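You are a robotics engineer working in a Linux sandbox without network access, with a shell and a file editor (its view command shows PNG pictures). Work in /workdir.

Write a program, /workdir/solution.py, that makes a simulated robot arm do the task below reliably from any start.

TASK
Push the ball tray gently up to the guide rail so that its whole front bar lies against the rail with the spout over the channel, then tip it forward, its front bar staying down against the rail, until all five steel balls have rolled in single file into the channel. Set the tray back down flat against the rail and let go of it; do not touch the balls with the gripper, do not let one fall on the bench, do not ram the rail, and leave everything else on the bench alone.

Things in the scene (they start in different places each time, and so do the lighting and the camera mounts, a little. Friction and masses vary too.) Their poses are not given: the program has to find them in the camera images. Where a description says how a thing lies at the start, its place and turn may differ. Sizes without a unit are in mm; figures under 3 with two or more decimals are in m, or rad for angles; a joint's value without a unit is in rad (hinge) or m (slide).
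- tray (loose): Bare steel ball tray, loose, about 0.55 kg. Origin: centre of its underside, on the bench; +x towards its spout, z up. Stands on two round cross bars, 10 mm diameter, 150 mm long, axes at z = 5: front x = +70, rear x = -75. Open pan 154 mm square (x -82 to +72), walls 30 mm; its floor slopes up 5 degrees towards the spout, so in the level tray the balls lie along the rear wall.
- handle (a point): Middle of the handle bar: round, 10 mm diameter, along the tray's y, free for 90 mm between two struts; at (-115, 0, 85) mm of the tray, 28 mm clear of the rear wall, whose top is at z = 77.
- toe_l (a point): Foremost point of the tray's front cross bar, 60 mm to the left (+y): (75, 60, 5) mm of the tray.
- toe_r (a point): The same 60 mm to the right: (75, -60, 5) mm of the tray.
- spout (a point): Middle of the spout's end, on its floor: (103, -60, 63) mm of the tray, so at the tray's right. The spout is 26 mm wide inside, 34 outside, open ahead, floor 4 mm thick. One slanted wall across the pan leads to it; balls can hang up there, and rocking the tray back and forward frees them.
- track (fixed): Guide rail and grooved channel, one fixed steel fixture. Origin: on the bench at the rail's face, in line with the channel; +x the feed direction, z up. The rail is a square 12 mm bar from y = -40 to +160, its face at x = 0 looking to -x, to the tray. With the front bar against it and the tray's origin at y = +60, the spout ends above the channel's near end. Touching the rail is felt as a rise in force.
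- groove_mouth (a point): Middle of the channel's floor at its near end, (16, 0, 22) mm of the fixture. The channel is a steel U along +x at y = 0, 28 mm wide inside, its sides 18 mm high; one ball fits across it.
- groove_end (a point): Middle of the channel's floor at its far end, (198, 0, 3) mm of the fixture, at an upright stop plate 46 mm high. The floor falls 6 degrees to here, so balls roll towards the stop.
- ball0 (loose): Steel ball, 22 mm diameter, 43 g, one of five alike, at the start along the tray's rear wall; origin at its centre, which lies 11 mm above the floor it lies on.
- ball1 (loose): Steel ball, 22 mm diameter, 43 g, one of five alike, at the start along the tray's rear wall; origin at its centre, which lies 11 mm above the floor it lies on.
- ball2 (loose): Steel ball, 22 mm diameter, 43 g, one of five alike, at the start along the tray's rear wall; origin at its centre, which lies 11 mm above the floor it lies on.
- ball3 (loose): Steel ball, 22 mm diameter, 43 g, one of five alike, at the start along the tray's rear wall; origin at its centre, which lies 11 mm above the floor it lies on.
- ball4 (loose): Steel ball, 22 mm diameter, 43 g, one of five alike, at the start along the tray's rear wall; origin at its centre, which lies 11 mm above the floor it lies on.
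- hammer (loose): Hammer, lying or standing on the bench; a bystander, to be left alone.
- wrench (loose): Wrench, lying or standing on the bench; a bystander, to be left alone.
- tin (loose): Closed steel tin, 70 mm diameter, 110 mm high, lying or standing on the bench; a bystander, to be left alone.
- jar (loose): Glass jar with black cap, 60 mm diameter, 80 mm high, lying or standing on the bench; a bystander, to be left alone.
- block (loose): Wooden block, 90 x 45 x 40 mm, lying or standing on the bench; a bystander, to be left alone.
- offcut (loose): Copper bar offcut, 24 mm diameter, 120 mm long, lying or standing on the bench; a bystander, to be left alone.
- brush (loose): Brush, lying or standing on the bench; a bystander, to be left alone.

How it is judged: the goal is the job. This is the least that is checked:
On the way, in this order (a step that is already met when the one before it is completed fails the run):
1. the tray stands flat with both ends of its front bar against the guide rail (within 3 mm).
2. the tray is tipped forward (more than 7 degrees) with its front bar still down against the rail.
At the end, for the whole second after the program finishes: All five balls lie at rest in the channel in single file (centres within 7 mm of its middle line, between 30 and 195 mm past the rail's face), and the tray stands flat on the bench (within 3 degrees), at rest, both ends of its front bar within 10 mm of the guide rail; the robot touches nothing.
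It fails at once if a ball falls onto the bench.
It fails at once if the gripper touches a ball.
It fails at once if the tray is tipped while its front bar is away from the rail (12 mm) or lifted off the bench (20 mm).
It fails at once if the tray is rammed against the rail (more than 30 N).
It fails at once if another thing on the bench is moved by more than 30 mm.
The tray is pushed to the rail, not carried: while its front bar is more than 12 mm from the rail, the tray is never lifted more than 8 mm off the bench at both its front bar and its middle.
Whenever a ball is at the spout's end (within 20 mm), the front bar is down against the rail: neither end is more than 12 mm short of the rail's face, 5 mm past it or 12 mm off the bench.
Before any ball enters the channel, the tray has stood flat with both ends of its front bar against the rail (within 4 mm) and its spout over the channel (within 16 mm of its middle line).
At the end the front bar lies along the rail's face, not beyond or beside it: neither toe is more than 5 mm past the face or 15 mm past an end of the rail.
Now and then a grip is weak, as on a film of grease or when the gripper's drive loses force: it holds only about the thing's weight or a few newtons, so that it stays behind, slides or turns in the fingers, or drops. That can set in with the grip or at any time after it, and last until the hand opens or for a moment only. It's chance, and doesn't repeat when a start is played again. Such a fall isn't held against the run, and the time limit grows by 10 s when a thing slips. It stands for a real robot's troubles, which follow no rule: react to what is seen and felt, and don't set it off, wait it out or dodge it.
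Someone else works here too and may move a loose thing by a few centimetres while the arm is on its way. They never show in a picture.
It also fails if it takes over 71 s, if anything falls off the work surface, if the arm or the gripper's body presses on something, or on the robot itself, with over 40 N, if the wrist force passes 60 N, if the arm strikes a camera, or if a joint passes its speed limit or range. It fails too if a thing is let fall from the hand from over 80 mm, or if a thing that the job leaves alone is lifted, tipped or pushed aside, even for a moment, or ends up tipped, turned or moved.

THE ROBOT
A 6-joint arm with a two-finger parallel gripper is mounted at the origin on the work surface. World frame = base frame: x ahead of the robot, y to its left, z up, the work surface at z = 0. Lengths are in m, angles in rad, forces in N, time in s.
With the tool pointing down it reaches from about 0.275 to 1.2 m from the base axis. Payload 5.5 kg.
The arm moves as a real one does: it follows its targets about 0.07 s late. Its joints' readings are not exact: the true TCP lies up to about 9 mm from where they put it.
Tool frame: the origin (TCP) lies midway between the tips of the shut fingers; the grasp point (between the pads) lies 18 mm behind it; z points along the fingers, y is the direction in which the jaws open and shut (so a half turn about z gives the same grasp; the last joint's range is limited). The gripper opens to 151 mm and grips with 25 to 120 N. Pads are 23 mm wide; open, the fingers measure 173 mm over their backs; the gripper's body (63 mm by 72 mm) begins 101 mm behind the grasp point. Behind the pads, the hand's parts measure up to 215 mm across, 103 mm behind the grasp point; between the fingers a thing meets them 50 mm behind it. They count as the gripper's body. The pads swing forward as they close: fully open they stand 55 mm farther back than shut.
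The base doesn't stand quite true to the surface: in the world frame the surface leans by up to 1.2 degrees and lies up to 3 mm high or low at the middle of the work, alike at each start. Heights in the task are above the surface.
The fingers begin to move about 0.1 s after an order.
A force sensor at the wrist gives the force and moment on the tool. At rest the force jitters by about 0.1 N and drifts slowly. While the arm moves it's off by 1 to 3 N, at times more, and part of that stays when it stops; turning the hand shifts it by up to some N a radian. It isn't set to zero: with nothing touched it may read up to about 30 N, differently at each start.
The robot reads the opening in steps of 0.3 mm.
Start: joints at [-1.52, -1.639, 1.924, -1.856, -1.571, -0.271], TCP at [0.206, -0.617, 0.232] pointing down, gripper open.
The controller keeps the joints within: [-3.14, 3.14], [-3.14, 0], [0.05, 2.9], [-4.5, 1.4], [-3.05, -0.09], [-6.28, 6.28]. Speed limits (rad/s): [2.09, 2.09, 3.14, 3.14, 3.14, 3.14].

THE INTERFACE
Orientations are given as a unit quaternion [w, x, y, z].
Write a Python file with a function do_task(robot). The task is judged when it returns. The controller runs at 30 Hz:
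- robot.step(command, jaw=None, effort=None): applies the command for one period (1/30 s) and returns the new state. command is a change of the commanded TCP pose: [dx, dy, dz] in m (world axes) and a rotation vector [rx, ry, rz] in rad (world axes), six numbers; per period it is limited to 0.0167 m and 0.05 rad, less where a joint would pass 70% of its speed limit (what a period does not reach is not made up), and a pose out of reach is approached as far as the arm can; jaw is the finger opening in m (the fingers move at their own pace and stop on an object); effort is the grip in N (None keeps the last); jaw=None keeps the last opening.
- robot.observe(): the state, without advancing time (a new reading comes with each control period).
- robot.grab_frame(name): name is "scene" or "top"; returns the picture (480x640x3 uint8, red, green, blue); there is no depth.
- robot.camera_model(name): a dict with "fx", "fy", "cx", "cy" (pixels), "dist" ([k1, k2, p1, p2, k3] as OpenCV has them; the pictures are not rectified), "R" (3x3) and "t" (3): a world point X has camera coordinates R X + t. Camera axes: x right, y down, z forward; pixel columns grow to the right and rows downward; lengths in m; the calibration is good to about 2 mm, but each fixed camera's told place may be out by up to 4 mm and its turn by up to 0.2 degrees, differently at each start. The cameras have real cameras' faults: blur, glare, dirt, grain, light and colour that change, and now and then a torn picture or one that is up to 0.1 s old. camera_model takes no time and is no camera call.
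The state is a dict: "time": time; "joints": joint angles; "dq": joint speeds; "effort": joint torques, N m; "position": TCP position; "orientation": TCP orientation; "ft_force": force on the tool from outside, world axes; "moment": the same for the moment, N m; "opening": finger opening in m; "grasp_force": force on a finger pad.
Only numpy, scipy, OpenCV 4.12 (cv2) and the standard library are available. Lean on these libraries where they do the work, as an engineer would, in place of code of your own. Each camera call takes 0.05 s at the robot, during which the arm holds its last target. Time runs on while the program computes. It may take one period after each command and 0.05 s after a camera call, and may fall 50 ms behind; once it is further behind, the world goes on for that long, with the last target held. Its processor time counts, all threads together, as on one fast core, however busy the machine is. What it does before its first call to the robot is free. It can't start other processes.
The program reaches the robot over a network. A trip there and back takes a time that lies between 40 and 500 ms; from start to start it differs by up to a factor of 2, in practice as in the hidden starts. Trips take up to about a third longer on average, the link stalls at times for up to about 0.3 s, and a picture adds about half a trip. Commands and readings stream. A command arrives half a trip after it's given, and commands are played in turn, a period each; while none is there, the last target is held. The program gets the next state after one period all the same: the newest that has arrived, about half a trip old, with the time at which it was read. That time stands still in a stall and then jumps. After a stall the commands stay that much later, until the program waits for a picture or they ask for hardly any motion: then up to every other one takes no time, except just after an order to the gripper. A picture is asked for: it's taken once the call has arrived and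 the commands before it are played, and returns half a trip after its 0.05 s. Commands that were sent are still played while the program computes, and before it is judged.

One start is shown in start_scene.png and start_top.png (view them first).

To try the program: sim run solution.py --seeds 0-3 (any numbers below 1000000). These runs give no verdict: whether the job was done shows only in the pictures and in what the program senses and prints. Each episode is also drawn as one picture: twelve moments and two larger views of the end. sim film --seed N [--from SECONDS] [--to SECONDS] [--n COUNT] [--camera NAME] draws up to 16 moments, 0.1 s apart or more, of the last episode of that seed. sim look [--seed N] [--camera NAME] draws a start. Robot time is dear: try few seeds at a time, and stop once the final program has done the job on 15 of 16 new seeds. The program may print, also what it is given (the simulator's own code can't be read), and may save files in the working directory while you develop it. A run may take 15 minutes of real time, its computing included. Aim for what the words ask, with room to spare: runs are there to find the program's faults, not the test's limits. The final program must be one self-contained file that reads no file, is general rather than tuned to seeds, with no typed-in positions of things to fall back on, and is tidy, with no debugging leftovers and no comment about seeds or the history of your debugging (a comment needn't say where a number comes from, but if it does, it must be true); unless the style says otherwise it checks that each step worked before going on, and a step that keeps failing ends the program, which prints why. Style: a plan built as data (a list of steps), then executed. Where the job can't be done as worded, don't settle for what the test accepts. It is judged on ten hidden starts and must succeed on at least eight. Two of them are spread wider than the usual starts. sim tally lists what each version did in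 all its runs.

View /workdir/start_scene.png

View /workdir/start_top.png

```bash
cd /workdir; ls -la; sim --help; sim run --help; sim look --help; sim film --help; nproc; python3 -V
```

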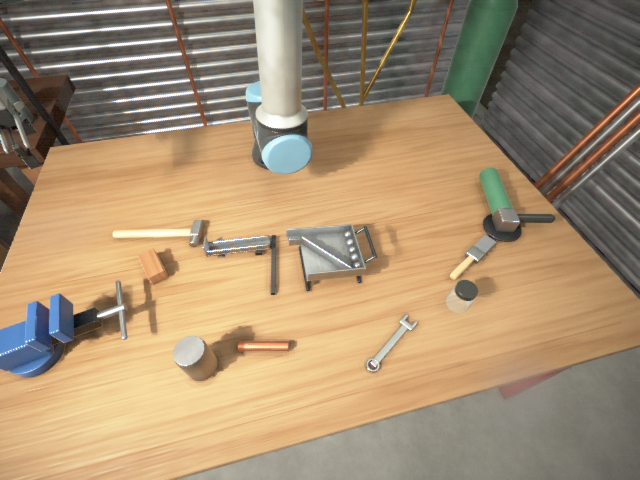

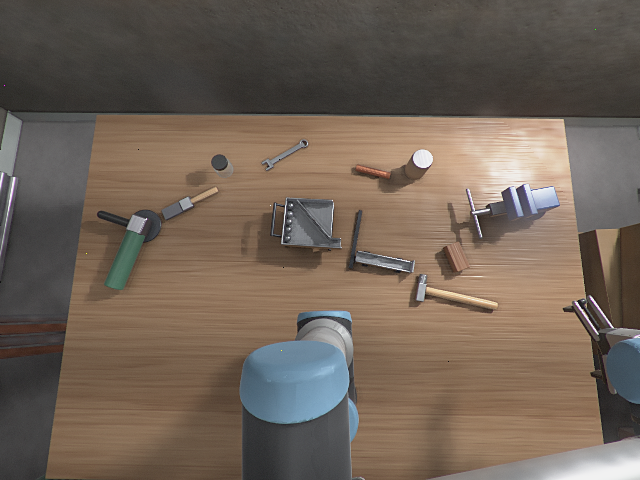

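```text
total 840
drwxr-xr-x  3 agent agent   4096 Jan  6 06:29 .
drwxr-xr-x 23 root  root    4096 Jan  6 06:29 ..
drwxr-xr-x  2 agent agent   4096 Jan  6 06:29 pics
-rw-r--r--  1 agent agent 428096 Jan  1  1970 start_scene.png
-rw-r--r--  1 agent agent 417298 Jan  1  1970 start_top.png
usage: sim [-h] {run,look,film,tally} ...

positional arguments:
  {run,look,film,tally}

options:
  -h, --help            show this help message and exit
usage: sim run [-h] [--seeds SEEDS] [--film] program

positional arguments:
  program

options:
  -h, --help     show this help message and exit
  --seeds SEEDS
  --film
usage: sim look [-h] [--seed SEED] [--camera CAMERA]

options:
  -h, --help       show this help message and exit
  --seed SEED
  --camera CAMERA
usage: sim film [-h] [--seed SEED] [--from START] [--to STOP] [--n N]
                [--camera CAMERA]

options:
  -h, --help       show this help message and exit
  --seed SEED
  --from START
  --to STOP
  --n N
  --camera CAMERA
4
Python 3.13.15
```

```bash
cd /workdir; mkdir -p data; cat > cap.py <<'E'
import numpy as np, pickle, time, os
def do_task(robot):
    s=robot.observe(); print(s)
    d={'s':s}
    for n in ('scene','top'):
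        d[n+'_m']=robot.camera_model(n); print(d[n+'_m'])
        d[n]=[]
        for i in range(3):
            d[n].append(robot.grab_frame(n)); print(robot.observe()['time'])
    k=len(os.listdir('data'))
    pickle.dump(d,open('data/c%02d.pkl'%k,'wb')); print('saved',k)
E
time sim run cap.py --seeds 0-1; ls -la data pics; sim look --seed 2; sim tally
```

```text
seed 0: ran (3.13 s)
  peaks (forces smoothed over 0.04 s; joint_speed as a share of its limit): {'wrist_N': 0.03, 'joint_speed': 0.0}
  printed:
    {'time': 0.0, 'joints': array([-1.52000612, -1.63870321,  1.92421172, -1.85629779, -1.57079975,
           -0.27101615]), 'dq': array([ 6.76800204e-04, -3.71817727e-04, -1.20148784e-03, -7.26468744e-04,
            8.44873231e-05, -1.72612576e-04]), 'effort': array([-4.16093604e-01, -3.90865039e+01, -4.75660762e+01, -4.62023591e+00,
            4.86790206e-03,  6.25686775e-03]), 'position': array([ 0.20556984, -0.61664609,  0.23200479]), 'orientation': array([-1.68130982e-06,  8.11258498e-01, -5.84687651e-01, -3.53814990e-06]), 'ft_force': array([  9.03661678,  17.54179011, -29.39355959]), 'moment': array([ 0.59803686, -0.0237445 ,  0.17028997]), 'grasp_force': 0.0, 'opening': 0.150876}
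    {'fx': 332.17777777777775, 'fy': 332.17777777777775, 'cx': 319.5, 'cy': 239.5, 'dist': array([ 0.001 , -0.0002,  0.    ,  0.    ,  0.    ]), 'R': array([[ 0.21767522,  0.97584574,  0.01850895],
           [ 0.77128478, -0.16036228, -0.61595757],
           [-0.59811143,  0.14835437, -0.78756187]]), 't': array([-0.12570523, -0.34632255,  1.27231388])}
    0.225
    0.525
    0.8333
    {'fx': 366.73, 'fy': 366.79, 'cx': 320.78, 'cy': 231.74, 'dist': array([-3.283e-02,  3.659e-02, -2.300e-04,  3.000e-05, -1.260e-02]), 'R': array([[ 0.0235028 , -0.99966776, -0.01058267],
           [-0.97703299, -0.02072555, -0.21207779],
           [ 0.211788  ,  0.01532404, -0.97719549]]), 't': array([0.00720391, 0.51749519, 1.12175144])}
    1.1333
    1.4333
    1.7417
    saved 0
seed 1: ran (2.95 s)
  peaks (forces smoothed over 0.04 s; joint_speed as a share of its limit): {'wrist_N': 0.03, 'joint_speed': 0.0}
  printed:
    {'time': 0.0, 'joints': array([-1.51999863, -1.63869635,  1.92420127, -1.85630524, -1.57079763,
           -0.27099633]), 'dq': array([-0.00020932,  0.00025284, -0.00101249, -0.00024649,  0.00255029,
            0.00094547]), 'effort': array([-4.12656014e-01, -3.91072910e+01, -4.75582304e+01, -4.61788175e+00,
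            2.23850943e-02,  1.46780224e-02]), 'position': array([ 0.20557577, -0.61665368,  0.23200836]), 'orientation': array([ 1.96541506e-06,  8.11254895e-01, -5.84692650e-01,  7.38210248e-07]), 'ft_force': array([  2.66017259, -16.59945955,  -7.57619089]), 'moment': array([ 0.05042455, -0.00574731,  0.03878511]), 'grasp_force': 0.0, 'opening': 0.150876}
    {'fx': 332.17777777777775, 'fy': 332.17777777777775, 'cx': 319.5, 'cy': 239.5, 'dist': array([ 0.001 , -0.0002,  0.    ,  0.    ,  0.    ]), 'R': array([[ 0.21606905,  0.97637607,  0.00198378],
           [ 0.79568755, -0.17490499, -0.57990479],
           [-0.56585818,  0.12687795, -0.81468184]]), 't': array([-0.12692092, -0.38399575,  1.2472895 ])}
    0.2
    0.475
    0.75
    {'fx': 366.73, 'fy': 366.79, 'cx': 320.78, 'cy': 231.74, 'dist': array([-3.283e-02,  3.659e-02, -2.300e-04,  3.000e-05, -1.260e-02]), 'R': array([[-0.1140893 , -0.99337014, -0.01412101],
           [-0.96928713,  0.11441794, -0.21769474],
           [ 0.21786715, -0.01114933, -0.97591475]]), 't': array([0.06832079, 0.51799204, 1.10258203])}
    1.025
    1.3
    1.575
    saved 1
2 run
data:
total 10816
drwxr-xr-x 2 agent agent    4096 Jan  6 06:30 .
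drwxr-xr-x 4 agent agent    4096 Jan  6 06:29 ..
-rw-r--r-- 1 agent agent 5531263 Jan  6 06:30 c00.pkl
-rw-r--r-- 1 agent agent 5531263 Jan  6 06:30 c01.pkl

pics:
total 8
drwxr-xr-x 2 agent agent 4096 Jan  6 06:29 .
drwxr-xr-x 4 agent agent 4096 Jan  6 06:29 ..
picture: /workdir/pics/look_1.png
version 1, cap.py: 2 runs, on seeds 0-1; peak wrist force 0 N, highest fall 0 mm, largest shift of a thing to be left alone 0 mm
The program as it stands hasn't run.

real	0m15.831s
user	0m0.027s
sys	0m0.008s
```

View /workdir/pics/look_1.png

```bash
cd /workdir; cat > z.py <<'E'
import pickle,cv2,numpy as np
rows=[]
for k in (0,1):
    d=pickle.load(open('data/c%02d.pkl'%k,'rb'))
    r=[]
    for n in ('scene','top'):
        m=d[n+'_m']; print(-m['R'].T@m['t'])
        p=m['R']@np.array([.62,0,0])+m['t']; u=int(m['fx']*p[0]/p[2]+m['cx']);v=int(m['fy']*p[1]/p[2]+m['cy'])
        im=d[n][0][v-70:v+70,u-110:u+110,::-1]
        r.append(cv2.resize(im,None,fx=4,fy=4,interpolation=cv2.INTER_CUBIC))
    rows.append(np.hstack(r))
cv2.imwrite('z.png',np.vstack(rows))
E
python3 z.py
```

View /workdir/z.png

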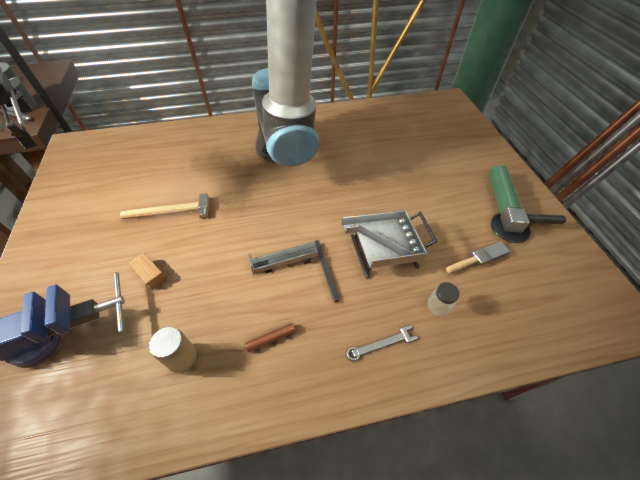

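```text
[ 1.0554617  -0.12162149  0.79103257]
[2.67867067e-01 7.37122030e-04 1.20599591e+00]
[ 1.03875329 -0.10149376  0.79371491]
[0.26966128 0.0208933  1.18975497]
```

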